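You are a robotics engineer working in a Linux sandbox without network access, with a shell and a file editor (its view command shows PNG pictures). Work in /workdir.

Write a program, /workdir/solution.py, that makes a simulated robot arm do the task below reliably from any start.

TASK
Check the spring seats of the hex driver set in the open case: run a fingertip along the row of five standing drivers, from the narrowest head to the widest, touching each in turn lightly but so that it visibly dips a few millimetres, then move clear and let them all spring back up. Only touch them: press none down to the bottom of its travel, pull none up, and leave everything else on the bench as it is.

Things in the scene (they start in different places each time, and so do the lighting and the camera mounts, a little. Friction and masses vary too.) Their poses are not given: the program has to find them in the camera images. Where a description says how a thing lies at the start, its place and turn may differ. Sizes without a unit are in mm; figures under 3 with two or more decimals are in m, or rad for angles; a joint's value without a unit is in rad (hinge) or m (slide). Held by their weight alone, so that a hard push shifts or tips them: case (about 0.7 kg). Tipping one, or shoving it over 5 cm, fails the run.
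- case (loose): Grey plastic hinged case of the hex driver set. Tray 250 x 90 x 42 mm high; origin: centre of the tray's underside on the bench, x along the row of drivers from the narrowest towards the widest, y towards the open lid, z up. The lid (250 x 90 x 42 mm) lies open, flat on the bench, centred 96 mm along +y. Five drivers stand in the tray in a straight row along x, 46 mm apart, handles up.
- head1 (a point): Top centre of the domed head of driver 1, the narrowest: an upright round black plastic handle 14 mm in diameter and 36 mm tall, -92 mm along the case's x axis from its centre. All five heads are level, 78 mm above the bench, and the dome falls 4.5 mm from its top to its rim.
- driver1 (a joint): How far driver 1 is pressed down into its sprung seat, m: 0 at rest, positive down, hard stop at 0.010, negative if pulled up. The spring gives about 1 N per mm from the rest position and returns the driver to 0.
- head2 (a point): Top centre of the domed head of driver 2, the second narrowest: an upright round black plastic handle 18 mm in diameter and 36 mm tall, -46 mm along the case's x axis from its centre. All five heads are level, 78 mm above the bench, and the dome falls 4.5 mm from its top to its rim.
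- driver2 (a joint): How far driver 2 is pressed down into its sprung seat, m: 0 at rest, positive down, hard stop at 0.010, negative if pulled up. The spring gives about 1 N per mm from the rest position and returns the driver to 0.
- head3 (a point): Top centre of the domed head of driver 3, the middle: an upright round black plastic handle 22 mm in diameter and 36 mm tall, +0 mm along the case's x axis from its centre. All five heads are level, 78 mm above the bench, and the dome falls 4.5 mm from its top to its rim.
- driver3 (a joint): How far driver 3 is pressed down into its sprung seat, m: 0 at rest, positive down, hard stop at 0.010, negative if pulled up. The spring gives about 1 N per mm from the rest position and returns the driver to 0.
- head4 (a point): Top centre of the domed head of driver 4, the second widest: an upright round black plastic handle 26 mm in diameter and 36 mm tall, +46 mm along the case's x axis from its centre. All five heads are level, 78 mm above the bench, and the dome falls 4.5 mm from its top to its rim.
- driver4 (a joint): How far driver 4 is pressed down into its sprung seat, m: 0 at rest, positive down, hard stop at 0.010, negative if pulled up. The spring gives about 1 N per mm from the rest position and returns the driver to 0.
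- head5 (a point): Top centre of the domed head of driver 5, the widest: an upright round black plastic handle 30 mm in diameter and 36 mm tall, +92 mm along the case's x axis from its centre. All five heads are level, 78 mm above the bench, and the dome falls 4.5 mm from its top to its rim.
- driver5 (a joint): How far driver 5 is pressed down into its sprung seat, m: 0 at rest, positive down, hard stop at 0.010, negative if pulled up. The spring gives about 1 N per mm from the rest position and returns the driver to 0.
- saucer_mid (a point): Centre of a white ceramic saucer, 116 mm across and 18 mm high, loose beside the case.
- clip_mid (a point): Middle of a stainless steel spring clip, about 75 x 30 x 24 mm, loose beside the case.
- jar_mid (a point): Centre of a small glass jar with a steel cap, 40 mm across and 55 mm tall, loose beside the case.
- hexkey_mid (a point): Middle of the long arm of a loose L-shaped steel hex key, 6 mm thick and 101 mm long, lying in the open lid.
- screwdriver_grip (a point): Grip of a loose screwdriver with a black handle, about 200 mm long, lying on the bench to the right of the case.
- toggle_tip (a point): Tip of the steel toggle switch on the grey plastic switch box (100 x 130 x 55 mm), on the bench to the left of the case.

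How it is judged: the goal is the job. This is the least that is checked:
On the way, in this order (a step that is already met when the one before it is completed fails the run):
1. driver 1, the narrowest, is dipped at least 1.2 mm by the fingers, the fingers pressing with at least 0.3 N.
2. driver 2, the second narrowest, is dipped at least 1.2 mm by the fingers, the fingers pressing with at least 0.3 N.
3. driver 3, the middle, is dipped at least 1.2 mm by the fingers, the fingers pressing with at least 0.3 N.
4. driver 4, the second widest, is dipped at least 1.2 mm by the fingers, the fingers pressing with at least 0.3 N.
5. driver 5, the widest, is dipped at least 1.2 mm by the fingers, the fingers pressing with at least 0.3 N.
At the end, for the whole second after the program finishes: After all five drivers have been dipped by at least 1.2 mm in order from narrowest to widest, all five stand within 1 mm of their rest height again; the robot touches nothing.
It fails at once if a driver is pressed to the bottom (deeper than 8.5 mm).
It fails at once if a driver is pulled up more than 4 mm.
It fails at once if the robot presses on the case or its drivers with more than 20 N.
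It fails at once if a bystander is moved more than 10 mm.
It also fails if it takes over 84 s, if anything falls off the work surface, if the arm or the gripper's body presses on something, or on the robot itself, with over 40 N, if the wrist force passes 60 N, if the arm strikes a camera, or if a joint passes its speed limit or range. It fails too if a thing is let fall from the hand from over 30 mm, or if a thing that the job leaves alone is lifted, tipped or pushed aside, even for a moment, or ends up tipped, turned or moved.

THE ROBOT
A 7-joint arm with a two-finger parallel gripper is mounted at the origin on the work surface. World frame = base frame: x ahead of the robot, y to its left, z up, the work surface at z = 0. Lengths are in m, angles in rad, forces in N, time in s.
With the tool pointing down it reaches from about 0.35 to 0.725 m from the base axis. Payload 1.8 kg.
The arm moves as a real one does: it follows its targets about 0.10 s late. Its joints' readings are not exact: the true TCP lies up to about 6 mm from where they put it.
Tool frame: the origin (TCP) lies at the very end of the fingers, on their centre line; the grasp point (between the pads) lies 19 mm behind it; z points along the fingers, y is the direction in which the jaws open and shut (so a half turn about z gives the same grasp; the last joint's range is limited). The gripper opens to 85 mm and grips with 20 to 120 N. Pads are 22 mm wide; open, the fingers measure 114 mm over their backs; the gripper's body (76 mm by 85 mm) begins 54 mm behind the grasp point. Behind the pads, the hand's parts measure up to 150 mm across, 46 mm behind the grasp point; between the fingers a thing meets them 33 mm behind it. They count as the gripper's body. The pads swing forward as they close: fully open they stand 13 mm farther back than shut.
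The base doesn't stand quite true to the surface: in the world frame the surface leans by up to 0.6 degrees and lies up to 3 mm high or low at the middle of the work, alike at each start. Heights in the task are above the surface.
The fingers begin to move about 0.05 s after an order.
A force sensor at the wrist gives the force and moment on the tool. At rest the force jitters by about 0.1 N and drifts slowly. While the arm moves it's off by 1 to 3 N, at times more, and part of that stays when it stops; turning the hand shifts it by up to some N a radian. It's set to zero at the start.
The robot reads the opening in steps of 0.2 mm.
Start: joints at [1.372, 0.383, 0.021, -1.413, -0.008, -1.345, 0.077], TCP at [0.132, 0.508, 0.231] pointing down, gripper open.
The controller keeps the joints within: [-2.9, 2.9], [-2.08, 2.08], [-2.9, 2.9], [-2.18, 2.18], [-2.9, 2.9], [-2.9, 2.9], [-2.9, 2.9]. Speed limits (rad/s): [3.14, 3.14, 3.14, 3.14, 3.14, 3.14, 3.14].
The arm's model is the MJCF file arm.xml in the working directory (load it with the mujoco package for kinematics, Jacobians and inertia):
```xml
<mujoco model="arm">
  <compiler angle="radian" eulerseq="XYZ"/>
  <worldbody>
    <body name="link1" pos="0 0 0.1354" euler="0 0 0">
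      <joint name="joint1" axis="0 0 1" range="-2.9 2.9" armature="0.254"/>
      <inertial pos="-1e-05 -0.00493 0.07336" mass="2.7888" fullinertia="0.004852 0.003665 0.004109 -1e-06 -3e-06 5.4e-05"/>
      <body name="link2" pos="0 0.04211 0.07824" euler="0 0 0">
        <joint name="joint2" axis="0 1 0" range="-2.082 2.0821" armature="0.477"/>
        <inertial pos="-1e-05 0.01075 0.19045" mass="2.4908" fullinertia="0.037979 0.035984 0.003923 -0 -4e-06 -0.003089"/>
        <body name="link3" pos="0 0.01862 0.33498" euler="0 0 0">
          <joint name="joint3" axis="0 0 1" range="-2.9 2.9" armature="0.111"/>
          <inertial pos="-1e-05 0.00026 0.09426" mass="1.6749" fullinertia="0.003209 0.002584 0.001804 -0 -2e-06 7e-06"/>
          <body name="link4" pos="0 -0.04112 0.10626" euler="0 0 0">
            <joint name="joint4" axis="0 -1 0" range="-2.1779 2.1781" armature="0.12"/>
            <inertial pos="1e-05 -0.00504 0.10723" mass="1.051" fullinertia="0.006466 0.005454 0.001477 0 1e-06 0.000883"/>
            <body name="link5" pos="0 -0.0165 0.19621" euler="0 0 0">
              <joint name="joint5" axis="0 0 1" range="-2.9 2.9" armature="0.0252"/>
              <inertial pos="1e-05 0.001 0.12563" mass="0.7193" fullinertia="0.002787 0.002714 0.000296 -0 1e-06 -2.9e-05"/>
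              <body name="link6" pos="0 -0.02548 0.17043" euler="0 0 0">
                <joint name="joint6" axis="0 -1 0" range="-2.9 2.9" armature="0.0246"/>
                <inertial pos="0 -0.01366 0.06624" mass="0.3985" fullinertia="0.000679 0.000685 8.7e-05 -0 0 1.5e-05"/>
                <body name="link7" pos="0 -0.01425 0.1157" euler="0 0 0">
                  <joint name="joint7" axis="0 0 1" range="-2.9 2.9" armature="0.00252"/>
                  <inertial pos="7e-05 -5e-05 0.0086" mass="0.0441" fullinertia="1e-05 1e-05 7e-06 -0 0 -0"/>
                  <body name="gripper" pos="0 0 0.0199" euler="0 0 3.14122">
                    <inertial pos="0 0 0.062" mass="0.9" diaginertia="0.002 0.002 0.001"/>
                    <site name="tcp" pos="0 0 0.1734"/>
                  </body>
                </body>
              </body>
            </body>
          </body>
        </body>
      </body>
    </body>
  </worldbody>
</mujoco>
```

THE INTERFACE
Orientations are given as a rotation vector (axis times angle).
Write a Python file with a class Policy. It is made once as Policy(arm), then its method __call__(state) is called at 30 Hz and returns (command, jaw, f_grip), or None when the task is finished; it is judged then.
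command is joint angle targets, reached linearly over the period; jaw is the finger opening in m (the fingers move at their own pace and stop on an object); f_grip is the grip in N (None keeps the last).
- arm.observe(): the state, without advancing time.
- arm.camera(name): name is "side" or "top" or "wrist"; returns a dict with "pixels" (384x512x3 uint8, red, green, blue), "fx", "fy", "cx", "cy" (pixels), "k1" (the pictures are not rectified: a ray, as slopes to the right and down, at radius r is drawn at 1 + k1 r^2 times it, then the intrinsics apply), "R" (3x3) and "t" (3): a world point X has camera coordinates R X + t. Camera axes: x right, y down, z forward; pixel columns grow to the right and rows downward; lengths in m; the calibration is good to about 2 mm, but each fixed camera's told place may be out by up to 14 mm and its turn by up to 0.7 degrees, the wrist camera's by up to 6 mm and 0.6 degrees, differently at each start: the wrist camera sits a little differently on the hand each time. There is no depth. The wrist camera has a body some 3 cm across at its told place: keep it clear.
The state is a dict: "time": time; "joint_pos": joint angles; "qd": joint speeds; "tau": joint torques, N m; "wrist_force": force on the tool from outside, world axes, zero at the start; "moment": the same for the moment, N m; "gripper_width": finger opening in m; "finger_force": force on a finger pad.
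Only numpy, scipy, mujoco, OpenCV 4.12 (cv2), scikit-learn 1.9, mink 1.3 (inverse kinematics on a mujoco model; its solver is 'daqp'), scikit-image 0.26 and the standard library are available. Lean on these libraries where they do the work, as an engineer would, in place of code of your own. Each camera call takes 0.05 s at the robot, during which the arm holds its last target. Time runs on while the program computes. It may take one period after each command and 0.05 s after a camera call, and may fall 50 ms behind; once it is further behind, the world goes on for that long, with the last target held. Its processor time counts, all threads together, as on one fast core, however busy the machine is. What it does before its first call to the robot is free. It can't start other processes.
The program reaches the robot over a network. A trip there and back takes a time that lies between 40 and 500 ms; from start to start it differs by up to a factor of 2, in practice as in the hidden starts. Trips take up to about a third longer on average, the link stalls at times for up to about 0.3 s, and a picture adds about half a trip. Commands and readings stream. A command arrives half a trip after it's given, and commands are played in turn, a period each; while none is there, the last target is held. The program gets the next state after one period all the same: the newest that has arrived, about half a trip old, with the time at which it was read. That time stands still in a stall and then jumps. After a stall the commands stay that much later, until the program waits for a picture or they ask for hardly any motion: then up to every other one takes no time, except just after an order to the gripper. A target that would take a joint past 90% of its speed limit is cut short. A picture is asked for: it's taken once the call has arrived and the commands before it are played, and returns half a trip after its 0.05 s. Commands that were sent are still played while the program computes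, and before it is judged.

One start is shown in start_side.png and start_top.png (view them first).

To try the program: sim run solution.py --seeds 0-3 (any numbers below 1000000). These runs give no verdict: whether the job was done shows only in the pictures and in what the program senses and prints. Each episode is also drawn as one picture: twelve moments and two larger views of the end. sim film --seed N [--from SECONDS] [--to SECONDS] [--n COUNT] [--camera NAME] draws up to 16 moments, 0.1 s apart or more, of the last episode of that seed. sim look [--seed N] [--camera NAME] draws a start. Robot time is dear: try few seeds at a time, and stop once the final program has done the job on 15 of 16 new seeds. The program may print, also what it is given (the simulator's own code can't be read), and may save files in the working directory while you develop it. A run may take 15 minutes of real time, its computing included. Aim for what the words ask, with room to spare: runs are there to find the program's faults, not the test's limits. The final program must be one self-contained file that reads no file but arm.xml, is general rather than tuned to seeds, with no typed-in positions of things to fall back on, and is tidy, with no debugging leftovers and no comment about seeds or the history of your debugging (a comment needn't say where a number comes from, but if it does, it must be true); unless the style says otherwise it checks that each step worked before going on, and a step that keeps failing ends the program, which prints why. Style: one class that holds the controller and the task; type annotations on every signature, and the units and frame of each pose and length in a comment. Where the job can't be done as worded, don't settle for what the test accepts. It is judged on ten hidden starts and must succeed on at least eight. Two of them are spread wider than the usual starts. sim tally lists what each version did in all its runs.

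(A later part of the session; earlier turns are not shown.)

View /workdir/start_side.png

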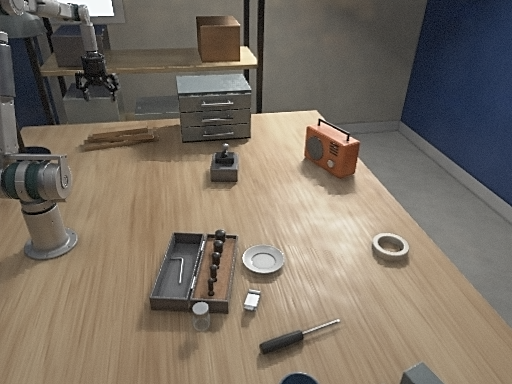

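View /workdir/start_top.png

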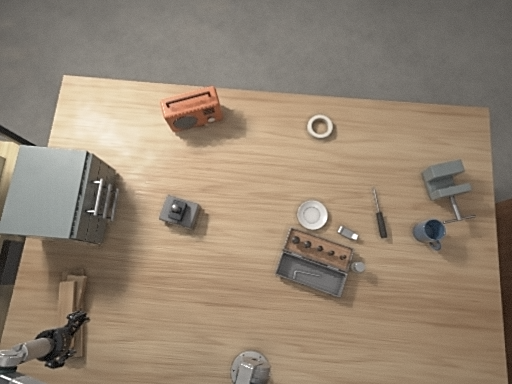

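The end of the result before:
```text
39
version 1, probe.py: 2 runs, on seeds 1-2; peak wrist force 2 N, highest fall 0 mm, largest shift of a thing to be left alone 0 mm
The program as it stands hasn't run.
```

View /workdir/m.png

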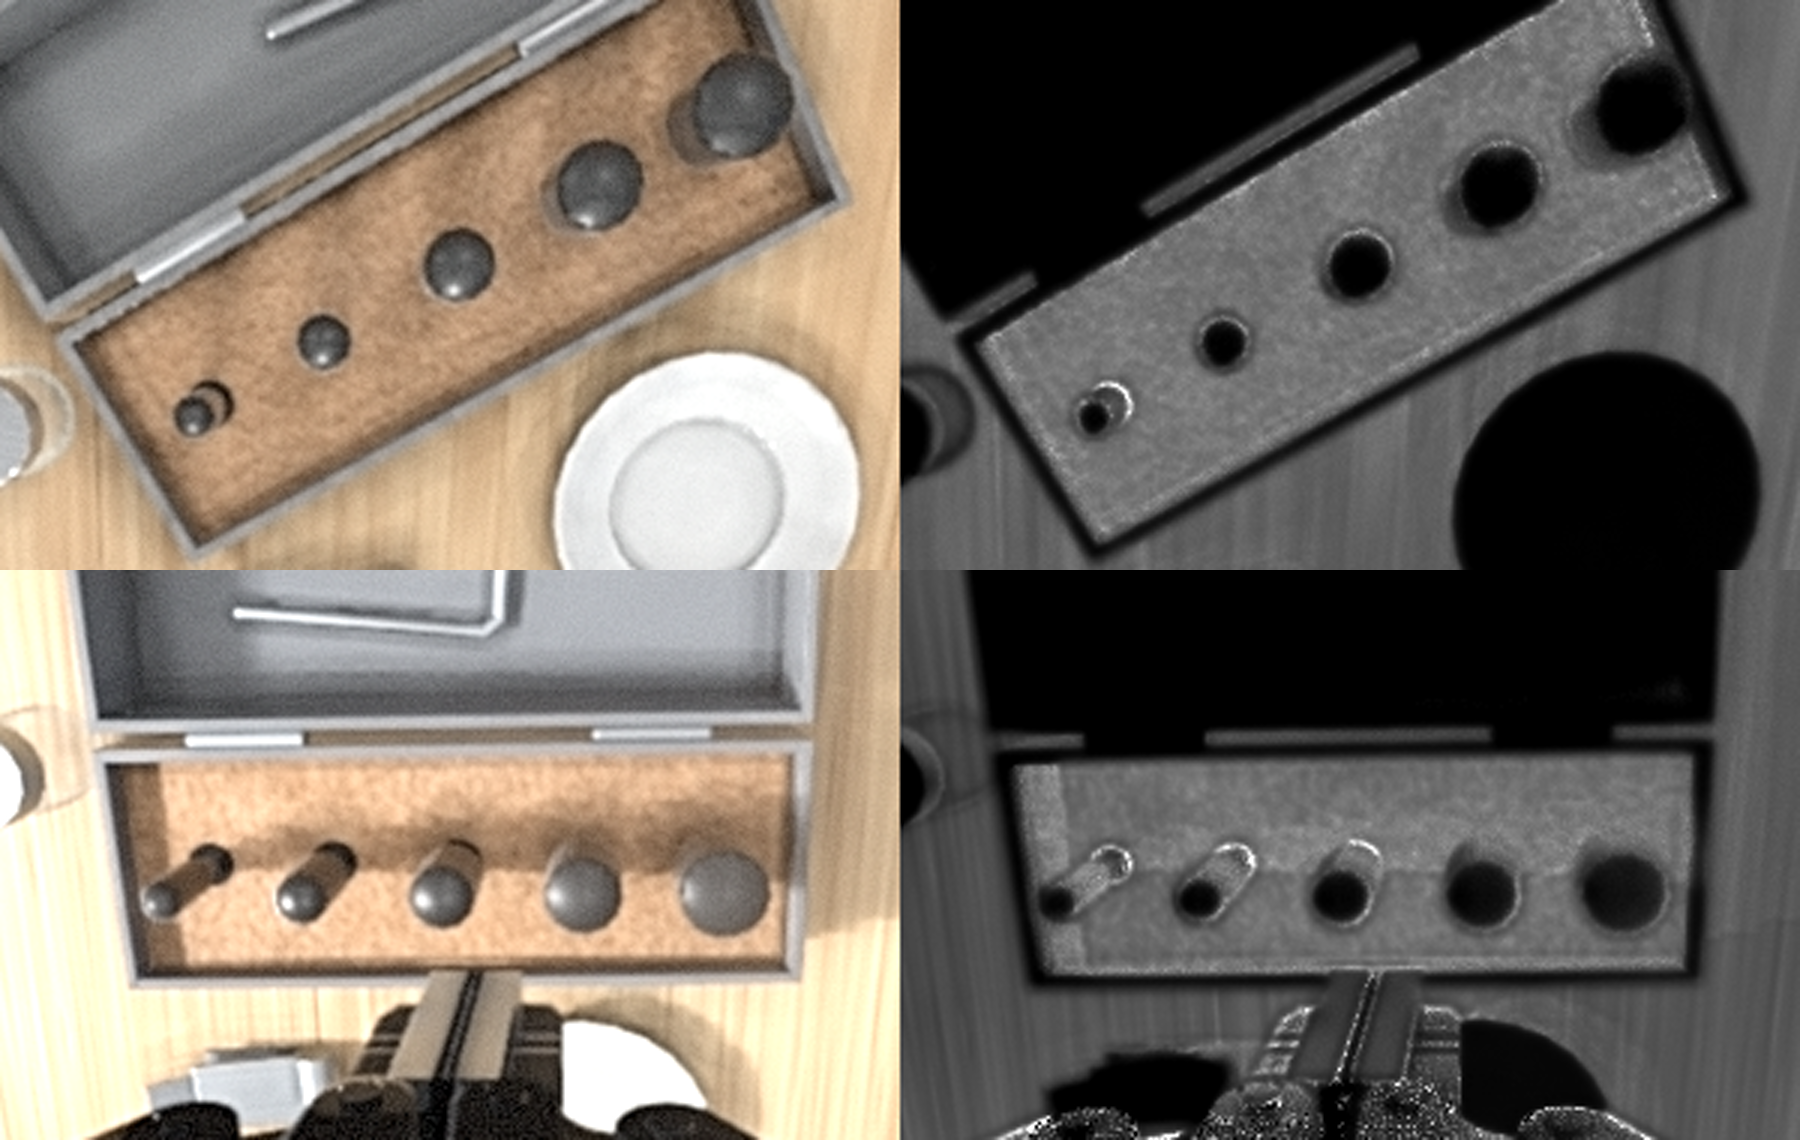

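```bash
cd /workdir; cat > solution.py <<'E'
"""Dip the five sprung hex drivers in turn with the tip of the shut gripper.

The top camera finds the case, two opposed wrist pictures place the row of heads, and each
head is then pressed in small steps until its spring's force shows a dip of about 4 mm.

Lengths are in m, angles in rad, forces in N and times in s. "World" is the robot's base frame.
The "case frame" has x along the row towards the widest head, y towards the lid and z up.
A "row pose" is (x, y, z, yaw) in the world: the middle head's top and the case's x direction.
"""
from collections.abc import Generator, Iterator
from typing import Any

import cv2
import mink
import mujoco
import numpy as np
from scipy.optimize import least_squares
from scipy.spatial.transform import Rotation

Camera = dict[str, Any]


class Policy:
    """The controller and the task; the task is a generator that yields once per period."""

    RATE = 30.0  # commands per s

    # The case, m, in the case frame.
    HEAD_X = np.array([-0.092, -0.046, 0.0, 0.046, 0.092])
    HEAD_RADIUS = np.array([0.007, 0.009, 0.011, 0.013, 0.015])
    HEAD_Z = 0.078  # tops of the heads above the bench
    DOME_DROP = 0.003  # from a head's top down to the middle of the dome seen from above
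    TRAY_HALF = (0.125, 0.045)  # half length and half width of the tray, and of the lid
    TRAY_Z = 0.042  # rim above the bench
    WALL = 0.005  # apparent thickness of the rim
    LID_Y = 0.096  # centre of the lid

    # Looking.
    COARSE_CELL = 0.004  # m per cell of the bench map
    COARSE_HALF = 44  # cells from the middle of the case's template to its edge
    FINE_CELL = 0.001  # m per cell of the map of the row
    CASE_RANGE = (0.25, 0.80)  # m from the base axis within which the case is sought
    VIEW_Z = 0.18  # m, world height of the TCP for the wrist pictures
    VIEW_SETBACK = 0.035  # m along tool -x from the row, so that the fingers hide no head
    MIN_DISC_MATCH = 0.45  # correlation of a head with a disc of its size
    MAX_ROW_MISFIT = 0.003  # m, of any head from its place in the row
    MAX_VIEW_GAP = 0.030  # m, horizontally between the two opposed views' results

    # Pressing. Heights are in m along world z, relative to the top of the head.
    SPRING = 1000.0  # N/m
    DIP = 0.004  # depth aimed for
    DIP_SLACK = 0.0007  # shortfall that is accepted
    MIN_DIP = 0.002  # depth that the fall in force on lifting has to prove
    STEP = 0.002  # largest move into a height that has not been felt
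    HOVER = 0.007  # height of travel along the row
    FIRST_DOUBT = 0.012  # bound on the error of a height known from pictures alone
    NEXT_DOUBT = 0.004  # bound on the error of a height taken from the neighbour's
    FREE_RISE = 0.4  # N; a smaller rise over one step is the sensor's drift
    MAX_LOAD = 7.0  # N; more than this is not a light touch
    TRIES = 3

    # Moving.
    JOINT_SPEED = 2.0  # rad/s, peak
    TCP_SPEED = 0.5  # m/s, peak
    ROLL_LIMIT = 2.75  # rad, range used of the last joint
    GRIP = 40.0  # N, holds the fingers shut

    def __init__(self, arm: Any) -> None:
        self.arm = arm
        self.model = mujoco.MjModel.from_xml_path("arm.xml")
        self.config = mink.Configuration(self.model)
        self.templates = self.case_templates()
        self.state: dict[str, Any] = {}
        self.target = np.zeros(7)  # rad, joint targets
        self.home = np.zeros(7)  # rad, joints at the start
        self.task = self.run()

    def __call__(self, state: dict[str, Any]) -> tuple[np.ndarray, float, float] | None:
        self.state = state
        try:
            next(self.task)
        except StopIteration:
            return None
        return self.target.copy(), 0.0, self.GRIP

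    # ---- The task ----

    def run(self) -> Iterator[None]:
        """Do the job; end clear of the heads whether it worked or not."""
        self.home = np.array(self.state["joint_pos"], dtype=float)
        self.target = self.home.copy()
        try:
            row = yield from self.find_row()
            yield from self.press_row(row)
            outcome = "All five drivers were dipped in order."
        except RuntimeError as error:
            outcome = f"Stopped: {error}."
        try:
            yield from self.rise()
        except RuntimeError as error:
            outcome += f" Could not move clear: {error}."
        print(outcome)

    def find_row(self) -> Generator[None, None, np.ndarray]:
        """Return the row pose (world), as guessed by a fixed camera and confirmed from close by."""
        for name in ("top", "side", "top"):
            guess = self.locate_case(self.arm.camera(name))
            try:
                return (yield from self.survey(guess))
            except RuntimeError as error:
                print(f"The {name} camera's guess was not confirmed: {error}.")
                yield from self.move_joints(self.home)
                yield from self.settle()
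        raise RuntimeError("the row of drivers was not found")

    def survey(self, guess: np.ndarray) -> Generator[None, None, np.ndarray]:
        """Refine a row pose (world) from two wrist pictures taken half a turn apart.

        The horizontal error of the camera's mount turns with the hand and cancels in the mean.
        """
        # The last joint's angle is about bearing - heading. Keep it where both views are in range.
        bearing = np.arctan2(guess[1], guess[0])  # rad, world
        roll = (bearing - guess[3] + np.pi / 2) % np.pi  # rad; lays the row across the picture
        roll = np.clip(roll, np.pi - self.ROLL_LIMIT, self.ROLL_LIMIT)
        rolls = sorted((roll, roll - np.pi), key=abs, reverse=True)
        views = []
        for heading in bearing - np.array(rolls):  # rad, world direction of tool x
            spot = guess[:2] - self.VIEW_SETBACK * np.array([np.cos(heading), np.sin(heading)])
            yield from self.move_to(np.array([*spot, self.VIEW_Z]), heading)
            yield from self.settle()
            guess = self.locate_row(self.arm.camera("wrist"), guess)
            views.append(guess)
        if np.linalg.norm(views[0][:2] - views[1][:2]) > self.MAX_VIEW_GAP:
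            raise RuntimeError("the two wrist pictures disagree")
        if self.state["gripper_width"] > 0.002:
            raise RuntimeError("the fingers did not shut")
        row = np.mean(views, axis=0)
        row[2] = (row[2] + self.HEAD_Z) / 2  # the seen and the nominal height err independently
        return row

    def press_row(self, row: np.ndarray) -> Iterator[None]:
        """Dip each head of a row pose (world), narrowest first, looking again after a failure."""
        top, doubt = row[2], self.FIRST_DOUBT  # m, world height of the heads and its error bound
        for index in range(len(self.HEAD_X)):
            for attempt in range(1, self.TRIES + 1):
                try:
                    top = yield from self.press(index, self.head_points(row)[index, :2], top, doubt)
                    doubt = self.NEXT_DOUBT
                    break
                except RuntimeError as error:
                    if attempt == self.TRIES:
                        raise RuntimeError(f"driver {index + 1} keeps failing: {error}") from error
                    print(f"Driver {index + 1}: {error}; looking again.")
                    yield from self.rise()
                    row = yield from self.survey(row)
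                    top, doubt = row[2], self.FIRST_DOUBT

    def press(self, index: int, spot: np.ndarray, top: float,
              doubt: float) -> Generator[None, None, float]:
        """Dip the head at spot (m, world x y), whose top is within doubt of top (m, world z).

        Returns the world height (m) at which the top was felt. The force is read only at rest,
        between steps too short to bottom the spring, so the link's delay cannot cause overshoot.
        """
        heading = self.heading()
        height = top + max(doubt, self.HOVER)  # m, world z of the TCP
        above = self.tcp(self.target)[0][2]  # m, world z from which the hand comes
        if above > height + 2 * self.HOVER:
            yield from self.move_to(np.array([*spot, height + 2 * self.HOVER]), heading)
        yield from self.move_to(np.array([*spot, height]), heading, least=0.8)
        free = yield from self.read_force()  # N, world, with nothing touched
        load = np.zeros(3)  # N, world, from the head
        step = self.STEP if doubt > self.NEXT_DOUBT else self.HOVER + self.STEP
        while load[2] < (self.DIP - self.DIP_SLACK) * self.SPRING:
            height -= step
            if height < top - doubt - self.DIP:
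                raise RuntimeError("no spring was felt")
            yield from self.move_to(np.array([*spot, height]), heading, least=0.3 + 50 * step)
            force = yield from self.read_force()
            load = force - free
            if np.linalg.norm(load) > self.MAX_LOAD:
                raise RuntimeError(f"the finger met {np.linalg.norm(load):.1f} N")
            if load[2] < self.FREE_RISE:
                free, load = force, np.zeros(3)
            step = min(self.DIP - load[2] / self.SPRING, self.STEP + load[2] / self.SPRING)
        top = height + load[2] / self.SPRING
        yield from self.move_to(np.array([*spot, top + self.HOVER]), heading, least=0.7)
        released = force[2] - (yield from self.read_force())[2]  # N
        if released < self.MIN_DIP * self.SPRING:
            raise RuntimeError(f"the force fell by only {released:.1f} N on lifting")
        print(f"Driver {index + 1}: pressed with {load[2]:.1f} N, released {released:.1f} N.")
        return top

    def rise(self) -> Iterator[None]:
        """Lift the hand straight up to the viewing height."""
        position = self.tcp(self.target)[0]  # m, world
        if position[2] < self.VIEW_Z:
            yield from self.move_to(np.array([*position[:2], self.VIEW_Z]), self.heading(), least=1.0)
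        yield from self.settle()

    # ---- Motion and force ----

    def tcp(self, joints: np.ndarray) -> tuple[np.ndarray, np.ndarray]:
        """Position (m, world) and rotation matrix (world) of the TCP at joint angles (rad)."""
        self.config.update(np.asarray(joints, dtype=float))
        pose = self.config.get_transform_frame_to_world("tcp", "site")
        return pose.translation().copy(), pose.rotation().as_matrix()

    def heading(self) -> float:
        """World direction (rad) of the commanded tool x axis."""
        rotation = self.tcp(self.target)[1]
        return float(np.arctan2(rotation[1, 0], rotation[0, 0]))

    def solve_joints(self, position: np.ndarray, heading: float) -> np.ndarray:
        """Joints (rad) for the TCP at position (m, world), down, tool x at heading (rad, world).

        The position outweighs the orientation, so at the edge of its reach the tool leans.
        """
        bearing = np.arctan2(position[1], position[0])  # rad, world
        seed = self.home.copy()
        seed[[0, 2, 4]] = bearing, 0.0, 0.0
        seed[6] = np.clip((bearing - heading + np.pi) % (2 * np.pi) - np.pi,
                          -self.ROLL_LIMIT, self.ROLL_LIMIT)
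        down = mink.SO3.from_z_radians(heading) @ mink.SO3.from_x_radians(np.pi)
        reach = mink.FrameTask("tcp", "site", position_cost=1.0, orientation_cost=0.02,
                               lm_damping=1.0)
        reach.set_target(mink.SE3.from_rotation_and_translation(down, position))
        in_plane = mink.PostureTask(self.model, cost=np.array([0, 0, 0.02, 0, 0.002, 0, 0]))
        in_plane.set_target(seed)
        limits = [mink.ConfigurationLimit(self.model, min_distance_from_limits=0.04)]
        self.config.update(seed)
        for _ in range(60):
            change = mink.solve_ik(self.config, [reach, in_plane], 1.0, "daqp", 1e-6, limits=limits)
            self.config.integrate_inplace(change, 1.0)
            if np.abs(change).max() < 1e-5:
                break
        joints = self.config.q.copy()
        reached, rotation = self.tcp(joints)
        if np.linalg.norm(reached - position) > 0.001 or rotation[2, 2] > -np.cos(0.25):
            raise RuntimeError(f"{np.round(position, 3)} is out of reach")
        return joints

    def move_to(self, position: np.ndarray, heading: float, least: float = 0.3) -> Iterator[None]:
        """Move the TCP to position (m, world) and heading (rad, world) in at least `least` s."""
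        yield from self.move_joints(self.solve_joints(position, heading), least)

    def move_joints(self, goal: np.ndarray, least: float = 0.3) -> Iterator[None]:
        """Move to the goal joint angles (rad) with minimum jerk, in at least `least` s."""
        start = self.target.copy()
        distance = np.linalg.norm(self.tcp(goal)[0] - self.tcp(start)[0])  # m
        at_peak_speed = max(np.abs(goal - start).max() / self.JOINT_SPEED, distance / self.TCP_SPEED)
        count = int(np.ceil(max(least, 1.875 * at_peak_speed) * self.RATE))
        for share in np.arange(1, count + 1) / count:
            self.target = start + (goal - start) * share**3 * (10 - 15 * share + 6 * share**2)
            yield

    def settle(self) -> Iterator[None]:
        """Hold the target until the readings show the arm at rest on it."""
        goal = self.tcp(self.target)[0]  # m, world
        for _ in range(int(4 * self.RATE)):
            miss = np.linalg.norm(self.tcp(self.state["joint_pos"])[0] - goal)  # m
            if miss < 0.0005 and np.abs(self.state["qd"]).max() < 0.01:
                return
            yield
        raise RuntimeError("the arm did not reach its target")

    def read_force(self) -> Generator[None, None, np.ndarray]:
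        """Mean force on the tool (N, world) over fresh readings, once the arm is at rest."""
        yield from self.settle()
        readings = {}
        while len(readings) < 7:
            yield
            readings[self.state["time"]] = self.state["wrist_force"]
        return np.mean(list(readings.values())[2:], axis=0)

    # ---- Vision ----

    def head_points(self, row: np.ndarray) -> np.ndarray:
        """Tops of the five heads (m, world) for a row pose (world)."""
        return row[:3] + np.outer(self.HEAD_X, [np.cos(row[3]), np.sin(row[3]), 0.0])

    @staticmethod
    def resample(camera: Camera, points: np.ndarray) -> tuple[np.ndarray, np.ndarray]:
        """Orangeness and log brightness of the picture at a grid of points (m, world)."""
        local = points @ np.asarray(camera["R"]).T + np.asarray(camera["t"])  # m, camera frame
        slopes = local[..., :2] / np.maximum(local[..., 2:], 1e-3)
        slopes *= 1 + camera["k1"] * np.minimum((slopes**2).sum(-1, keepdims=True), 2.0)
        pixels = slopes * (camera["fx"], camera["fy"]) + (camera["cx"], camera["cy"])
        picture = cv2.GaussianBlur(np.asarray(camera["pixels"], dtype=np.float32), (0, 0), 0.7)
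        colour = cv2.remap(picture, pixels.astype(np.float32), None, cv2.INTER_LINEAR,
                           borderMode=cv2.BORDER_REPLICATE)
        brightness = colour.sum(-1) + 15
        return (colour[..., 0] - colour[..., 2]) / brightness, np.log(brightness)

    def case_templates(self) -> list[tuple[float, np.ndarray, np.ndarray]]:
        """The case from above at each yaw (rad, world): (yaw, orangeness, brightness).

        Each is centred midway between the tray and the lid.
        """
        span = np.arange(-self.COARSE_HALF, self.COARSE_HALF + 1) * self.COARSE_CELL  # m
        east, north = np.meshgrid(span, span)  # m, along world x and y
        length, width = self.TRAY_HALF
        templates = []
        for yaw in np.radians(np.arange(0, 360, 5)):
            x = east * np.cos(yaw) + north * np.sin(yaw)  # m, case frame
            y = north * np.cos(yaw) - east * np.sin(yaw) + self.LID_Y / 2
            look = np.empty((*x.shape, 2), np.float32)
            look[:] = 1.0, 1.0  # bench
            look[(abs(x) < length) & (y > -width) & (y < self.LID_Y + width)] = 0.0, 0.4  # plastic
            look[(abs(x) < length - self.WALL) & (abs(y) < width - self.WALL)] = 1.1, 0.5  # cork
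            for head_x, radius in zip(self.HEAD_X, self.HEAD_RADIUS):
                look[np.hypot(x - head_x, y) < radius] = 0.3, 0.0
            templates.append((yaw, *cv2.split(cv2.GaussianBlur(look, (0, 0), 1.0))))
        return templates

    def locate_case(self, camera: Camera) -> np.ndarray:
        """Rough row pose (world) from matching the case to a fixed camera's map of the bench."""
        near, far = self.CASE_RANGE
        margin = self.COARSE_HALF * self.COARSE_CELL  # m
        x, y = np.meshgrid(np.arange(near / 2 - margin, far + margin, self.COARSE_CELL),
                           np.arange(-0.7 * far - margin, 0.7 * far + margin, self.COARSE_CELL))
        maps = self.resample(camera, np.dstack([x, y, np.full_like(x, self.TRAY_Z)]))
        inner = (slice(self.COARSE_HALF, -self.COARSE_HALF),) * 2
        x, y = x[inner], y[inner]  # m, world, of each place of a template's centre
        in_range = (np.hypot(x, y) > near) & (np.hypot(x, y) < far)
        best = (-np.inf, 0.0, 0)
        for yaw, *looks in self.templates:
            score = in_range * sum(cv2.matchTemplate(seen, look, cv2.TM_CCOEFF_NORMED)
                                   for seen, look in zip(maps, looks))
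            best = max(best, (score.max(), yaw, score.argmax()))
        _, yaw, cell = best
        return np.array([x.flat[cell] + np.sin(yaw) * self.LID_Y / 2,
                         y.flat[cell] - np.cos(yaw) * self.LID_Y / 2, self.HEAD_Z, yaw])

    def locate_row(self, camera: Camera, guess: np.ndarray) -> np.ndarray:
        """Row pose (world) from a wrist picture, in which the domes are grey discs on cork."""
        along, across = np.meshgrid(np.arange(-170, 171) * self.FINE_CELL,
                                    np.arange(-85, 86) * self.FINE_CELL)  # m, guessed case frame
        origin = np.array([*guess[:2], self.HEAD_Z - self.DOME_DROP])  # m, world
        turn = Rotation.from_euler("z", guess[3]).as_matrix()
        points = origin + np.dstack([along, across, np.zeros_like(along)]) @ turn.T  # m, world
        orangeness, _ = self.resample(camera, points)
        matches = [self.disc_match(orangeness, radius) for radius in self.HEAD_RADIUS]

        domes = []  # m, world, where each dome's line of sight crosses the mapped plane
        for match, (column, line) in zip(matches, self.best_row(matches)):
            window = (slice(line - 5, line + 6), slice(column - 5, column + 6))
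            peak = match[window].max()
            if peak < self.MIN_DISC_MATCH:
                raise RuntimeError("a head is missing from the wrist picture")
            weight = np.maximum(match[window] - 0.9 * peak, 0.0)
            domes.append(np.tensordot(weight, points[window], 2) / weight.sum())

        eye = -np.asarray(camera["R"]).T @ np.asarray(camera["t"])  # m, world
        sights = np.array(domes) - eye

        def misfit(row: np.ndarray) -> np.ndarray:
            """Horizontal gaps (m, world) between the domes of a row pose and their sight lines."""
            crossings = eye + sights * (row[2] - self.DOME_DROP - eye[2]) / sights[:, 2:]
            return (crossings - self.head_points(row))[:, :2].ravel()

        fit = least_squares(misfit, guess, loss="soft_l1", f_scale=0.0005, gtol=1e-14)
        if np.abs(fit.fun).max() > self.MAX_ROW_MISFIT or abs(fit.x[2] - self.HEAD_Z) > 0.025:
            raise RuntimeError("the discs in the wrist picture do not form the row")
        return fit.x

    def disc_match(self, orangeness: np.ndarray, radius: float) -> np.ndarray:
        """Correlation, at each cell of the row's map, with a grey disc of this radius (m)."""
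        half = round(radius / self.FINE_CELL) + 5
        distance = np.hypot(*np.mgrid[-half:half + 1, -half:half + 1])  # cells
        disc = np.clip((distance - radius / self.FINE_CELL) / 3 + 0.8, 0, 1).astype(np.float32)
        padded = cv2.copyMakeBorder(orangeness, half, half, half, half, cv2.BORDER_REPLICATE)
        return cv2.matchTemplate(padded, disc, cv2.TM_CCOEFF_NORMED)

    def best_row(self, matches: list[np.ndarray]) -> np.ndarray:
        """Cells (column, line) of the five heads where a straight, even row matches best."""
        lines, columns = matches[0].shape
        middle = np.array([columns // 2, lines // 2])
        reach = 45  # cells by which the guess may be out
        tolerant = [cv2.dilate(match, np.ones((3, 3), np.uint8)) for match in matches]
        best_score, best_cells = -np.inf, np.zeros((len(matches), 2), int)
        for yaw in np.radians(np.arange(-15, 16)):
            for scale in np.arange(0.92, 1.09, 0.02):
                offsets = np.outer(self.HEAD_X * scale / self.FINE_CELL, [np.cos(yaw), np.sin(yaw)])
                corners = middle - reach + np.round(offsets).astype(int)
                score = sum(match[v:v + 2 * reach + 1, u:u + 2 * reach + 1]
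                            for match, (u, v) in zip(tolerant, corners))
                _, peak, _, shift = cv2.minMaxLoc(score)
                if peak > best_score:
                    best_score, best_cells = peak, corners + shift
        return best_cells
E
cat > t1.py <<'E'
import pickle,glob,numpy as np,cv2,time
from solution import Policy
np.set_printoptions(precision=4,suppress=True,linewidth=160)
P=Policy(None)
P.home=np.array([1.372, 0.383, 0.021, -1.413, -0.008, -1.345, 0.077])
for p,h in [([.5,0,.08],0),([.5,.2,.08],1),([.33,0,.07],-2),([.31,0,.07],-2),([.72,0,.07],2.7),([.75,0,.18],2.7)]:
    t=time.time()
    try:
        q=P.solve_joints(np.array(p),h);print(q,P.tcp(q)[0],P.tcp(q)[1][:,2],time.time()-t)
    except RuntimeError as e: print(e)
for f in sorted(glob.glob('data/p*')):
    pics,log=pickle.load(open(f,'rb'))
    t=time.process_time();g=P.locate_case(pics[0]);print('top',g,time.process_time()-t,'side',P.locate_case(pics[1]))
    for c in pics[3:]:
        if c['name']=='wrist':
            t=time.process_time()
            try: print(P.locate_row(c,g),time.process_time()-t)
            except RuntimeError as e: print(e)
cam=dict(pics[0]);out=[]
for i in list(range(1,7))+list(range(8,38)):
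    im=cv2.imread(f'pics/look_{i}.png');cam['pixels']=im[...,::-1].copy()
    g=P.locate_case(cam);print(i,g,np.hypot(*g[:2]))
    X=P.head_points(g)@np.array(cam['R']).T+cam['t'];s=X[:,:2]/X[:,2:];s*=1+cam['k1']*(s**2).sum(1,keepdims=True);uv=s*cam['fx']+[cam['cx'],cam['cy']]
    c=uv[2].astype(int);cr=cv2.resize(im[c[1]-55:c[1]+55,c[0]-55:c[0]+55],None,fx=2,fy=2)
    for k,u in enumerate(uv): cv2.circle(cr,tuple(((u-c+55)*2).astype(int)),2,(0,255,0) if k else (0,0,255),-1)
    out.append(cr)
cv2.imwrite('m.png',np.vstack([np.hstack(out[i:i+9]) for i in range(0,36,9)]))
E
python t1.py
```

View /workdir/m.png

```text
[ 0.0733  0.4775 -0.     -1.725   0.     -0.939   0.0737] [ 0.5  -0.    0.08] [-0.  0. -1.] 0.0017671585083007812
[ 0.4486  0.5498 -0.     -1.6008  0.     -0.991  -0.5511] [0.5  0.2  0.08] [-0.  0. -1.] 0.0007429122924804688
[ 0.1061  0.2374 -0.0192 -2.1379  0.0362 -0.8541  2.0627] [0.3301 0.     0.0701] [-0.089   0.015  -0.9959] 0.0008389949798583984
[ 0.1103  0.2436 -0.0337 -2.1379  0.0561 -0.911   2.0396] [0.3102 0.     0.0701] [-0.1517  0.0246 -0.9881] 0.0009090900421142578
[ 0.0509  0.9647  0.     -0.8428 -0.     -1.3341 -2.6487] [0.72 0.   0.07] [ 0. -0. -1.] 0.0007693767547607422
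[ 0.0488  1.0768  0.     -0.3127 -0.     -1.7522 -2.6508] [0.75 0.   0.18] [ 0. -0. -1.] 0.0009737014770507812
top [ 0.489  -0.1024  0.078   3.6652] 0.20550024099999997 side [0.6012 0.3402 0.078  4.6251]
[ 0.4715 -0.1072  0.076   3.6697] 0.022050440999999976
[ 0.4724 -0.1068  0.0775  3.6739] 0.021326221999999895
[ 0.4704 -0.1076  0.0745  3.6681] 0.02153757200000017
[ 0.4731 -0.1011  0.075   3.6721] 0.020446462
top [0.545  0.032  0.078  3.1416] 0.19294290699999994 side [ 0.557  -0.008   0.078   3.1416]
[0.5557 0.0132 0.0745 3.181 ] 0.02176154199999991
[0.5559 0.0131 0.0751 3.1812] 0.023625200999999985
a head is missing from the wrist picture
[0.5618 0.0127 0.0767 3.1886] 0.02257979199999971
1 [0.545  0.032  0.078  3.1416] 0.5459386412409372
2 [ 0.4735 -0.0847  0.078   3.7525] 0.480981373633163
3 [ 0.6483 -0.0915  0.078   0.9599] 0.6547487752888532
4 [ 0.5842 -0.0571  0.078   4.0143] 0.5870180787270421
5 [0.5562 0.0171 0.078  5.4105] 0.5564940760122142
6 [ 0.6101 -0.0448  0.078   5.5851] 0.6117865181439072
8 [ 0.5335 -0.1277  0.078   4.2761] 0.5485710881897209
9 [ 0.5086 -0.0296  0.078   3.4034] 0.5094394093624361
10 [0.6332 0.0482 0.078  4.6251] 0.6350133236987403
11 [0.5882 0.0011 0.078  5.4105] 0.5882309834375482
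12 [ 0.5341 -0.0928  0.078   5.5851] 0.5421424674168316
13 [0.6242 0.0669 0.078  4.0143] 0.6277996159576078
14 [ 0.5021 -0.1088  0.078   5.5851] 0.5137915363047527
15 [ 0.5671 -0.0659  0.078   5.4978] 0.5708800217072469
16 [0.6061 0.1048 0.078  3.8397] 0.6151341237625584
17 [0.5167 0.1475 0.078  3.5779] 0.5373553389671664
18 [ 0.5845 -0.0433  0.078   0.6109] 0.586134654827345
19 [ 0.5026 -0.0196  0.078   4.4506] 0.5030166529496877
20 [ 0.4221 -0.1364  0.078   1.2217] 0.44360165394483764
21 [ 0.6706 -0.0396  0.078   4.4506] 0.6718023287037043
22 [ 0.509  -0.0936  0.078   0.5236] 0.5175289352448733
23 [ 0.485  -0.1856  0.078   5.7596] 0.5192888745023491
24 [ 0.4125 -0.1203  0.078   1.1345] 0.42968265308329257
25 [ 0.5831 -0.0939  0.078   5.4978] 0.5905781795803106
26 [0.6141 0.0248 0.078  3.8397] 0.6146455141052746
27 [ 0.5154 -0.112   0.078   5.236 ] 0.5274588985019013
28 [ 0.5085 -0.0313  0.078   0.6109] 0.5094951979704346
29 [ 0.5053 -0.1113  0.078   0.1745] 0.51744058662551
30 [ 0.5615 -0.0073  0.078   5.6723] 0.5615160361939019
31 [0.5932 0.0238 0.078  4.7997] 0.5936605835169803
32 [0.4883 0.1123 0.078  1.7453] 0.5010264707950589
33 [ 0.541  -0.092   0.078   3.1416] 0.5487667992872751
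34 [ 0.6127 -0.0275  0.078   5.8469] 0.613331268328669
35 [0.5821 0.0676 0.078  1.2217] 0.5860153441258835
36 [ 0.6088 -0.0602  0.078   1.4835] 0.6117847750095136
37 [0.5446 0.1056 0.078  6.0214] 0.5547275352486739
```

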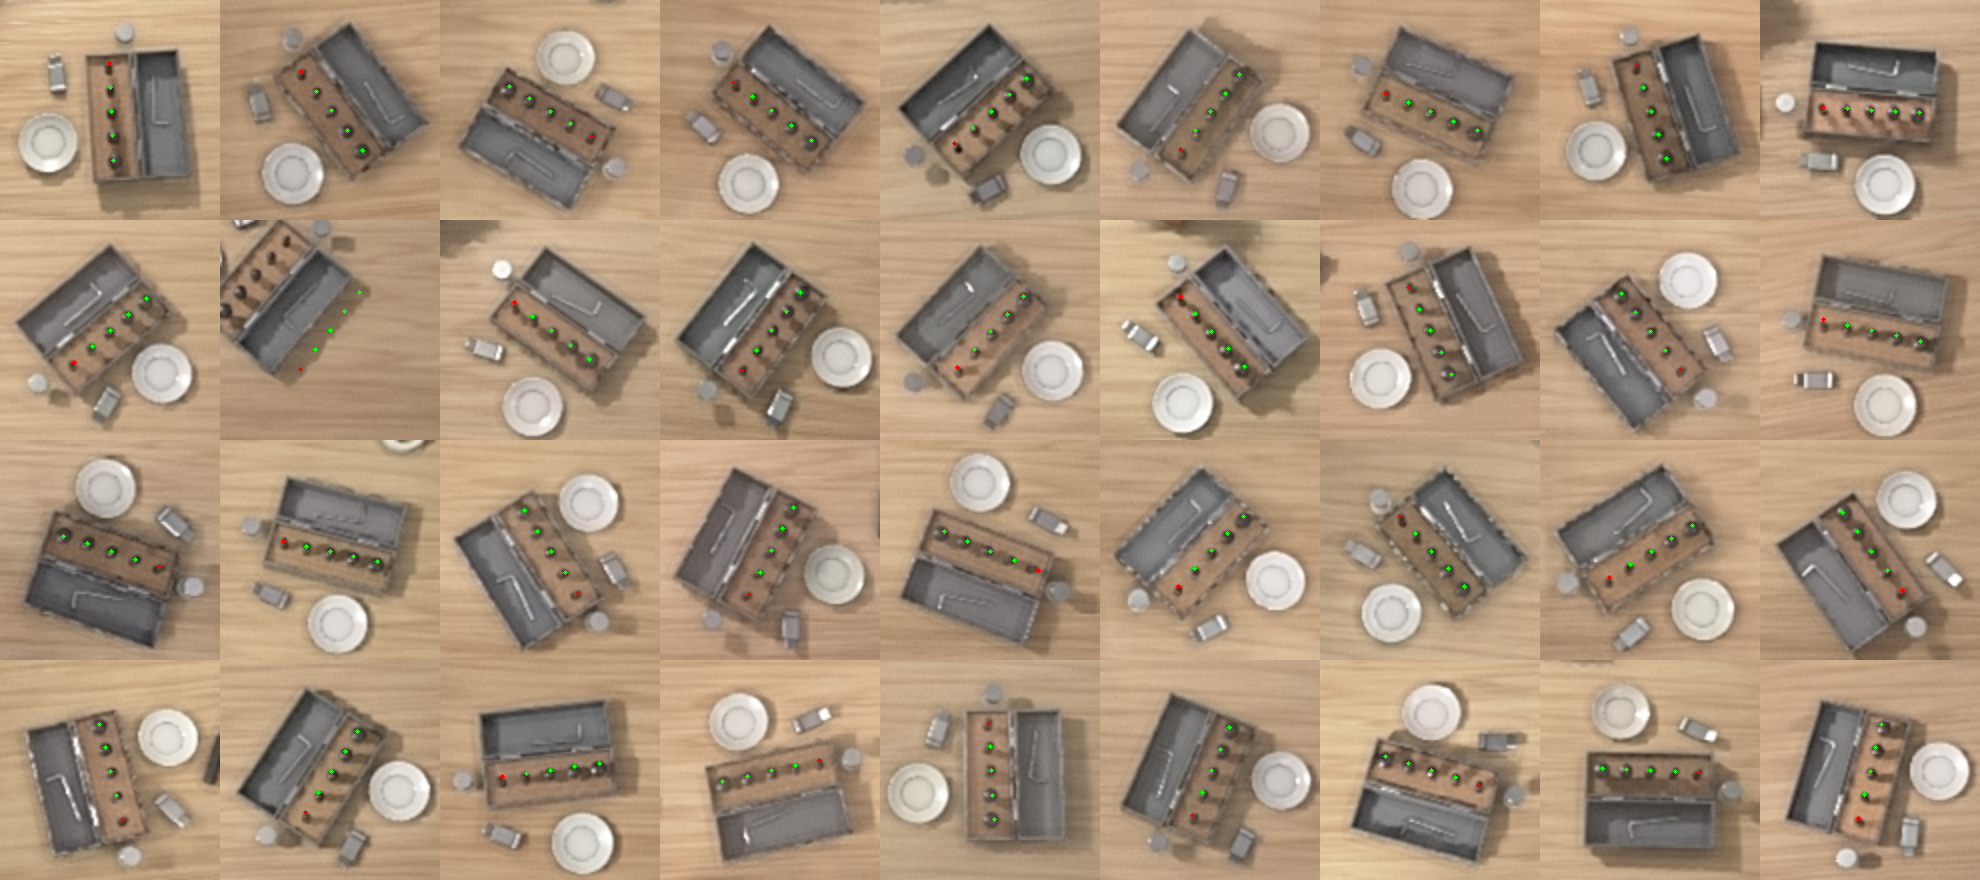

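```bash
cd /workdir; python - <<'E'
s=open('solution.py').read()
def rep(a,b):
    global s
    assert s.count(a)==1,a
    s=s.replace(a,b)
rep('''as guessed by a fixed camera and confirmed from close by."""
        for name in ("top", "side", "top"):
            guess = self.locate_case(self.arm.camera(name))
''','''as guessed from above and confirmed from close by."""
        for guess in self.locate_case(self.arm.camera("top")):
''')
rep('''                print(f"The {name} camera's guess was not confirmed: {error}.")
                yield from self.move_joints(self.home)
                yield from self.settle()
''','''                print(f"A guess at the case was not confirmed: {error}.")
''')
rep('''    def case_templates(self) -> list[tuple[float, np.ndarray, np.ndarray]]:
        """The case from above at each yaw (rad, world): (yaw, orangeness, brightness).

        Each is centred midway between the tray and the lid.
        """
''','''    @staticmethod
    def cues(orangeness: np.ndarray, brightness: np.ndarray) -> list[np.ndarray]:
        """The layers of a bench map that are matched: colour, shade and head-sized dark spots."""
        probe = cv2.getStructuringElement(cv2.MORPH_ELLIPSE, (11, 11))
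        return [orangeness, brightness, cv2.morphologyEx(brightness, cv2.MORPH_BLACKHAT, probe)]

    def case_templates(self) -> list[tuple[float, list[np.ndarray]]]:
        """Cues of the case from above at each yaw (rad, world), centred between tray and lid."""
''')
rep('''(yaw, *cv2.split(cv2.GaussianBlur(look, (0, 0), 1.0))))''','''(yaw, self.cues(*cv2.split(cv2.GaussianBlur(look, (0, 0), 1.0)))))''')
rep('''-> np.ndarray:
        """Rough row pose (world) from matching the case to a fixed camera's map of the bench."""''','''-> list[np.ndarray]:
        """Rough row poses (world), likeliest first, from matching the case to a map of the bench."""''')
rep('''maps = self.resample(camera, np.dstack([x, y, np.full_like(x, self.TRAY_Z)]))''','''maps = self.cues(*self.resample(camera, np.dstack([x, y, np.full_like(x, self.TRAY_Z)])))''')
a=s.index("        best = (-np.inf, 0.0, 0)"); b=s.index("    def locate_row")
s=s[:a]+'''        found = []
        for yaw, looks in self.templates:
            score = in_range * sum(cv2.matchTemplate(seen, look, cv2.TM_CCOEFF_NORMED)
                                   for seen, look in zip(maps, looks))
            cell = score.argmax()
            row = np.array([x.flat[cell] + np.sin(yaw) * self.LID_Y / 2,
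                            y.flat[cell] - np.cos(yaw) * self.LID_Y / 2, self.HEAD_Z, yaw])
            found.append((score.flat[cell], row))
        distinct = []
        for _, row in sorted(found, key=lambda entry: -entry[0]):
            if all(np.abs(self.head_points(row) - self.head_points(other)).max() > 0.04
                   for other in distinct):
                distinct.append(row)
        return distinct[:self.TRIES]

'''+s[b:]
rep('''        for match, (column, line) in zip(matches, self.best_row(matches)):
''','''        for match, (column, line) in zip(matches, cells):
''')
rep('''self.HEAD_RADIUS]

        domes''','''self.HEAD_RADIUS]
        score, cells = self.best_row(matches)
        if self.best_row(matches[::-1])[0] > score:
            raise RuntimeError("the heads do not widen in the expected direction")

        domes''')
rep('''-> np.ndarray:
        """Cells (column, line) of the five heads where a straight, even row matches best."""''','''-> tuple[float, np.ndarray]:
        """Score and cells (column, line) of the straight, even row of heads that matches best."""''')
rep("return best_cells","return best_score, best_cells")
open('solution.py','w').write(s)
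E
cat > t2.py <<'E'
import pickle,glob,numpy as np,cv2,time
src=open('solution.py').read().replace("        distinct = []","        distinct = []; self.found=found").replace("        if self.best_row(matches[::-1])","        print('  fw/rev',round(score,2),round(self.best_row(matches[::-1])[0],2),[round(float(m[l-3:l+4,c-3:c+4].max()),2) for m,(c,l) in zip(matches,cells)])\n        if self.best_row(matches[::-1])").replace("        return fit.x","        print('  res',np.abs(fit.fun).max()*1000)\n        return fit.x")
exec(src)
np.set_printoptions(precision=4,suppress=True,linewidth=160)
P=Policy(None)
if __name__=='__main__':
  for f in sorted(glob.glob('data/p*')):
    pics,log=pickle.load(open(f,'rb'))
    g=P.locate_case(pics[0])[0]
    print(P.locate_row(pics[-1],g))
  cam=dict(pics[0]);out=[]
  for i in list(range(1,7))+list(range(8,38)):
    im=cv2.imread(f'pics/look_{i}.png');cam['pixels']=im[...,::-1].copy()
    gs=P.locate_case(cam);g=gs[0]
    print(i,g,[round(float(s),2) for r0 in gs for s,r in P.found if r is r0],round(float(max(s for s,r in P.found if np.cos(r[3]-g[3])<.8)),2))
E
python t2.py
cat > mkdev.py <<'E'
s=open('solution.py').read()
s+='''

import pickle,time
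_P=Policy
class _Arm:
    def __init__(s,a): s.a=a; s.pics=[]
    def camera(s,n):
        c=dict(s.a.camera(n)); c['name']=n; s.pics.append(c); return c
class Policy(_P):
    def __init__(s,arm):
        super().__init__(_Arm(arm)); s.log=[]; s.reads=[]
    def locate_row(s,c,g):
        r=super().locate_row(c,g); print('view',np.round(g,4),np.round(r,4),s.state['time']); return r
    def read_force(s):
        f=yield from super().read_force()
        p=s.tcp(s.target)[0]; m=np.mean([l[0]['moment'] for l in s.log[-5:]],0)
        print('  t=%.1f z=%.1f dz=%.2f'%(s.state['time'],p[2]*1e3,(s.tcp(s.state['joint_pos'])[0]-p)[2]*1e3),np.round(f,2),np.round(m*1000))
        if f[2]>3: s.arm.camera('wrist')
        return f
    def __call__(s,st):
        r=super().__call__(st); s.log.append((st,s.target.copy()))
        if r is None: pickle.dump((s.arm.pics,s.log),open(f'data/d{time.time_ns()}.pkl','wb'))
        return r
'''
open('dev.py','w').write(s)
E
python mkdev.py; sim run dev.py --seeds 3-4
```

```text
  fw/rev 4.41 3.37 [0.85, 0.93, 0.95, 0.95, 0.73]
  res 1.2878092952965936
[ 0.4731 -0.1011  0.075   3.6721]
  fw/rev 4.27 3.36 [0.53, 0.92, 0.92, 0.95, 0.95]
  res 0.5252885172893906
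[0.5618 0.0127 0.0767 3.1886]
1 [0.545  0.032  0.078  3.1416] [2.06, 1.46, 1.36] 1.36
2 [ 0.4735 -0.0887  0.078   3.7525] [2.09, 1.41, 1.36] 1.27
3 [ 0.6523 -0.0915  0.078   0.9599] [2.13, 1.57, 1.48] 1.23
4 [ 0.5842 -0.0611  0.078   4.0143] [2.02, 1.4, 1.34] 1.34
5 [0.5562 0.0131 0.078  5.4105] [1.93, 1.45, 1.18] 1.13
6 [ 0.6141 -0.0488  0.078   5.5851] [1.96, 1.5, 1.45] 1.27
8 [ 0.5335 -0.1317  0.078   4.2761] [2.19, 1.39, 1.34] 1.31
9 [ 0.5126 -0.0296  0.078   3.4034] [1.96, 1.51, 1.34] 1.34
10 [0.6372 0.0522 0.078  4.6251] [1.7, 1.25, 1.12] 1.12
11 [0.5882 0.0051 0.078  5.4105] [1.78, 1.33, 1.13] 1.12
12 [0.6519 0.0448 0.078  2.4435] [1.9, 1.39, 1.38] 1.39
13 [0.6242 0.0669 0.078  4.0143] [1.87, 1.32, 1.19] 1.09
14 [ 0.5061 -0.1128  0.078   5.5851] [1.9, 1.36, 1.33] 1.33
15 [ 0.5671 -0.0699  0.078   5.4978] [1.91, 1.4, 1.25] 1.25
16 [0.6061 0.1048 0.078  3.8397] [1.87, 1.3, 1.14] 0.98
17 [0.5207 0.1475 0.078  3.5779] [1.72, 1.35, 1.28] 1.28
18 [ 0.5885 -0.0433  0.078   0.6109] [1.92, 1.4, 1.28] 1.12
19 [ 0.5017 -0.0237  0.078   4.5379] [2.03, 1.46, 1.43] 1.16
20 [ 0.4261 -0.1404  0.078   1.2217] [2.02, 1.46, 1.37] 1.21
21 [ 0.6746 -0.0436  0.078   4.4506] [2.05, 1.43, 1.35] 1.13
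22 [ 0.513  -0.0936  0.078   0.5236] [1.83, 1.31, 1.17] 1.11
23 [ 0.485  -0.1856  0.078   5.7596] [1.98, 1.37, 1.27] 1.17
24 [ 0.4125 -0.1203  0.078   1.1345] [2.03, 1.49, 1.37] 1.24
25 [ 0.5831 -0.0939  0.078   5.4978] [2.11, 1.54, 1.33] 1.18
26 [0.6141 0.0248 0.078  3.8397] [1.98, 1.31, 1.23] 1.21
27 [ 0.5154 -0.112   0.078   5.236 ] [2.01, 1.35, 1.27] 1.19
28 [ 0.5085 -0.0353  0.078   0.6109] [1.79, 1.38, 1.14] 0.99
29 [ 0.5093 -0.1153  0.078   0.1745] [2.0, 1.49, 1.24] 1.18
30 [ 0.5615 -0.0113  0.078   5.6723] [1.84, 1.39, 1.18] 1.18
31 [0.5932 0.0238 0.078  4.7997] [2.06, 1.44, 1.36] 1.32
32 [0.4883 0.1123 0.078  1.7453] [1.99, 1.36, 1.33] 1.13
33 [ 0.545  -0.092   0.078   3.1416] [1.93, 1.45, 1.45] 1.35
34 [ 0.6127 -0.0315  0.078   5.8469] [2.01, 1.45, 1.26] 1.15
35 [0.5861 0.0676 0.078  1.2217] [1.83, 1.41, 1.17] 1.12
36 [ 0.6088 -0.0602  0.078   1.4835] [1.9, 1.51, 1.37] 1.26
37 [0.5446 0.1016 0.078  6.0214] [1.77, 1.29, 1.19] 1.17
seed 3: ran (44.08 s, 0.33 s of it while the program computed)
  peaks (forces smoothed over 0.04 s; joint_speed as a share of its limit): {'wrist_N': 5.3, 'joint_speed': 0.63}
  printed:
    view [ 0.6466 -0.096   0.078   1.0472] [ 0.6456 -0.0869  0.0752  1.0629] 3.875
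    view [ 0.6456 -0.0869  0.0752  1.0629] [ 0.645  -0.0868  0.0797  1.0639] 7.8
      t=9.9 z=89.7 dz=0.04 [-0.06 -0.22 -0.17] [ 0. 10.  1.]
      t=10.7 z=87.7 dz=-0.05 [-0.34 -0.11 -0.32] [-2. 15. -4.]
      t=11.4 z=85.7 dz=-0.03 [-0.13 -0.25 -0.35] [ 0. 10.  0.]
      t=12.2 z=83.7 dz=-0.02 [-0.01 -0.18 -0.36] [-6. 10. -1.]
      t=12.9 z=81.7 dz=-0.00 [-0.22 -0.32 -0.32] [-6. 15. -1.]
      t=13.7 z=79.7 dz=-0.00 [-0.02 -0.23 -0.46] [-2. 13. -3.]
      t=14.4 z=77.7 dz=0.15 [-0.14 -0.08  0.36] [ 9. 16. -0.]
      t=15.4 z=74.9 dz=0.21 [-0.28 -0.35  2.96] [-9. 35. -2.]
      t=16.8 z=85.3 dz=-0.11 [-0.28 -0.31 -0.57] [ 2. 16. -1.]
    Driver 1: pressed with 3.4 N, released 3.5 N.
      t=18.3 z=85.3 dz=0.01 [ 0.38 -0.33 -0.08] [-5.  9. -1.]
      t=20.3 z=76.3 dz=0.12 [ 1.6  -0.72  1.69] [-103. -335.   -1.]
      t=21.1 z=74.1 dz=0.20 [ 1.86 -0.57  3.6 ] [ -67. -356.   -1.]
      t=22.9 z=84.8 dz=-0.05 [-0.1  -0.21 -0.29] [-0.  9. -1.]
    Driver 2: pressed with 3.7 N, released 3.9 N.
      t=24.5 z=84.8 dz=0.07 [-0.23 -0.23 -0.14] [-2. 10. -4.]
      t=26.6 z=75.8 dz=0.02 [ 2.25 -0.23  2.18] [ -40. -428.    2.]
      t=27.4 z=74.1 dz=0.16 [ 2.29 -0.23  3.48] [  -2. -434.   -2.]
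      t=29.2 z=84.7 dz=-0.06 [-0.02 -0.19 -0.47] [-2. 16. -2.]
    Driver 3: pressed with 3.6 N, released 4.0 N.
      t=30.6 z=84.7 dz=0.09 [-0.03 -0.43 -0.43] [-2. 14. -2.]
      t=32.8 z=75.7 dz=0.11 [ 2.33 -0.19  2.4 ] [   9. -449.   -2.]
      t=33.6 z=74.5 dz=0.12 [ 2.48 -0.33  3.46] [   7. -473.    1.]
      t=35.4 z=85.4 dz=-0.06 [-0.11 -0.25 -0.39] [-0. 14. -3.]
    Driver 4: pressed with 3.9 N, released 3.9 N.
      t=36.8 z=85.4 dz=0.12 [-0.1  -0.21 -0.27] [-2.  8. -0.]
      t=38.7 z=76.4 dz=0.08 [ 1.7  -0.18  1.75] [  48. -317.   -4.]
      t=39.6 z=74.4 dz=0.22 [2.05 0.32 3.58] [  85. -366.   -2.]
      t=41.4 z=85.3 dz=-0.02 [-0.06 -0.38 -0.34] [ 0. 12. -1.]
    Driver 5: pressed with 3.8 N, released 3.9 N.
    All five drivers were dipped in order.
seed 4: ran (60.6 s, 0.31 s of it while the program computed)
  peaks (forces smoothed over 0.04 s; joint_speed as a share of its limit): {'wrist_N': 4.47, 'joint_speed': 0.64}
  printed:
    view [ 0.5977 -0.0645  0.078   4.1015] [ 0.6072 -0.068   0.0719  4.1004] 3.7667
    view [ 0.6072 -0.068   0.0719  4.1004] [ 0.6081 -0.0682  0.0666  4.1071] 7.325
      t=10.5 z=85.6 dz=0.06 [0.16 0.48 0.04] [12.  6. -4.]
      t=11.3 z=83.6 dz=-0.08 [0.29 0.57 0.23] [15.  1. -8.]
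      t=12.4 z=81.6 dz=-0.02 [0.45 0.71 0.04] [19. -8. -9.]
      t=13.2 z=79.6 dz=-0.05 [0.24 0.62 0.18] [16.  7. -7.]
      t=14.1 z=77.6 dz=0.14 [0.38 0.66 0.8 ] [23.  6. -6.]
      t=15.0 z=75.0 dz=0.26 [0.37 0.86 3.14] [82. 13. -7.]
      t=16.0 z=74.0 dz=0.17 [0.19 0.86 4.42] [99. 23. -5.]
      t=17.8 z=85.2 dz=-0.08 [ 0.56  0.55 -0.05] [23. -4. -8.]
    Driver 1: pressed with 4.2 N, released 4.5 N.
      t=19.8 z=85.2 dz=-0.11 [ 0.1   0.68 -0.01] [20.  2. -8.]
      t=21.4 z=76.2 dz=0.17 [0.07 0.37 2.35] [-6.  0. -5.]
      t=22.3 z=74.6 dz=0.22 [0.52 0.64 3.65] [ -1. -11.  -6.]
      t=24.1 z=85.2 dz=-0.07 [0.12 0.54 0.  ] [16.  2. -5.]
    Driver 2: pressed with 3.7 N, released 3.6 N.
    Driver 3: the arm did not reach its target; looking again.
    view [ 0.6076 -0.0681  0.0736  4.1038] [ 0.6067 -0.0681  0.0725  4.1063] 33.6417
    view [ 0.6067 -0.0681  0.0725  4.1063] [ 0.6075 -0.0684  0.0667  4.1113] 37.475
      t=39.4 z=85.8 dz=0.06 [0.3  0.59 0.24] [18.  2. -4.]
      t=40.2 z=83.8 dz=-0.03 [0.15 0.62 0.07] [18.  8. -5.]
      t=41.0 z=81.8 dz=-0.02 [0.4  0.42 0.13] [10. -3. -4.]
      t=41.8 z=79.8 dz=-0.03 [0.39 0.38 0.08] [ 5. -5. -3.]
      t=42.6 z=77.8 dz=0.12 [0.39 0.52 0.82] [20.  8. -5.]
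      t=43.5 z=75.0 dz=0.21 [-0.12  0.62  2.95] [33. 71. -8.]
      t=44.3 z=73.9 dz=0.16 [0.01 0.88 4.03] [70. 82. -7.]
      t=46.0 z=84.9 dz=-0.08 [0.16 0.4  0.04] [14.  2. -3.]
    Driver 3: pressed with 4.0 N, released 4.0 N.
      t=47.7 z=84.9 dz=0.09 [ 0.16  0.38 -0.08] [10.  0. -7.]
      t=49.3 z=75.9 dz=0.16 [0.42 0.84 2.63] [56. -8. -7.]
      t=50.0 z=74.6 dz=0.16 [0.43 0.84 4.03] [ 87. -21.  -5.]
      t=51.8 z=85.7 dz=-0.05 [ 0.36  0.45 -0.15] [14. -4. -2.]
    Driver 4: pressed with 4.1 N, released 4.2 N.
      t=53.7 z=85.7 dz=0.04 [0.53 0.37 0.28] [11. -6. -4.]
      t=55.0 z=76.7 dz=0.20 [0.07 0.75 1.92] [36. 18. -9.]
      t=55.9 z=74.3 dz=0.26 [0.1  0.48 4.07] [25. 43. -5.]
      t=57.9 z=85.1 dz=-0.07 [ 0.45  0.51 -0.19] [16. -7. -5.]
    Driver 5: pressed with 3.8 N, released 4.3 N.
    All five drivers were dipped in order.
seed 3 drawn, picture: /workdir/pics/film_4_3.png
seed 4 drawn, picture: /workdir/pics/film_4_4.png
2 run
```

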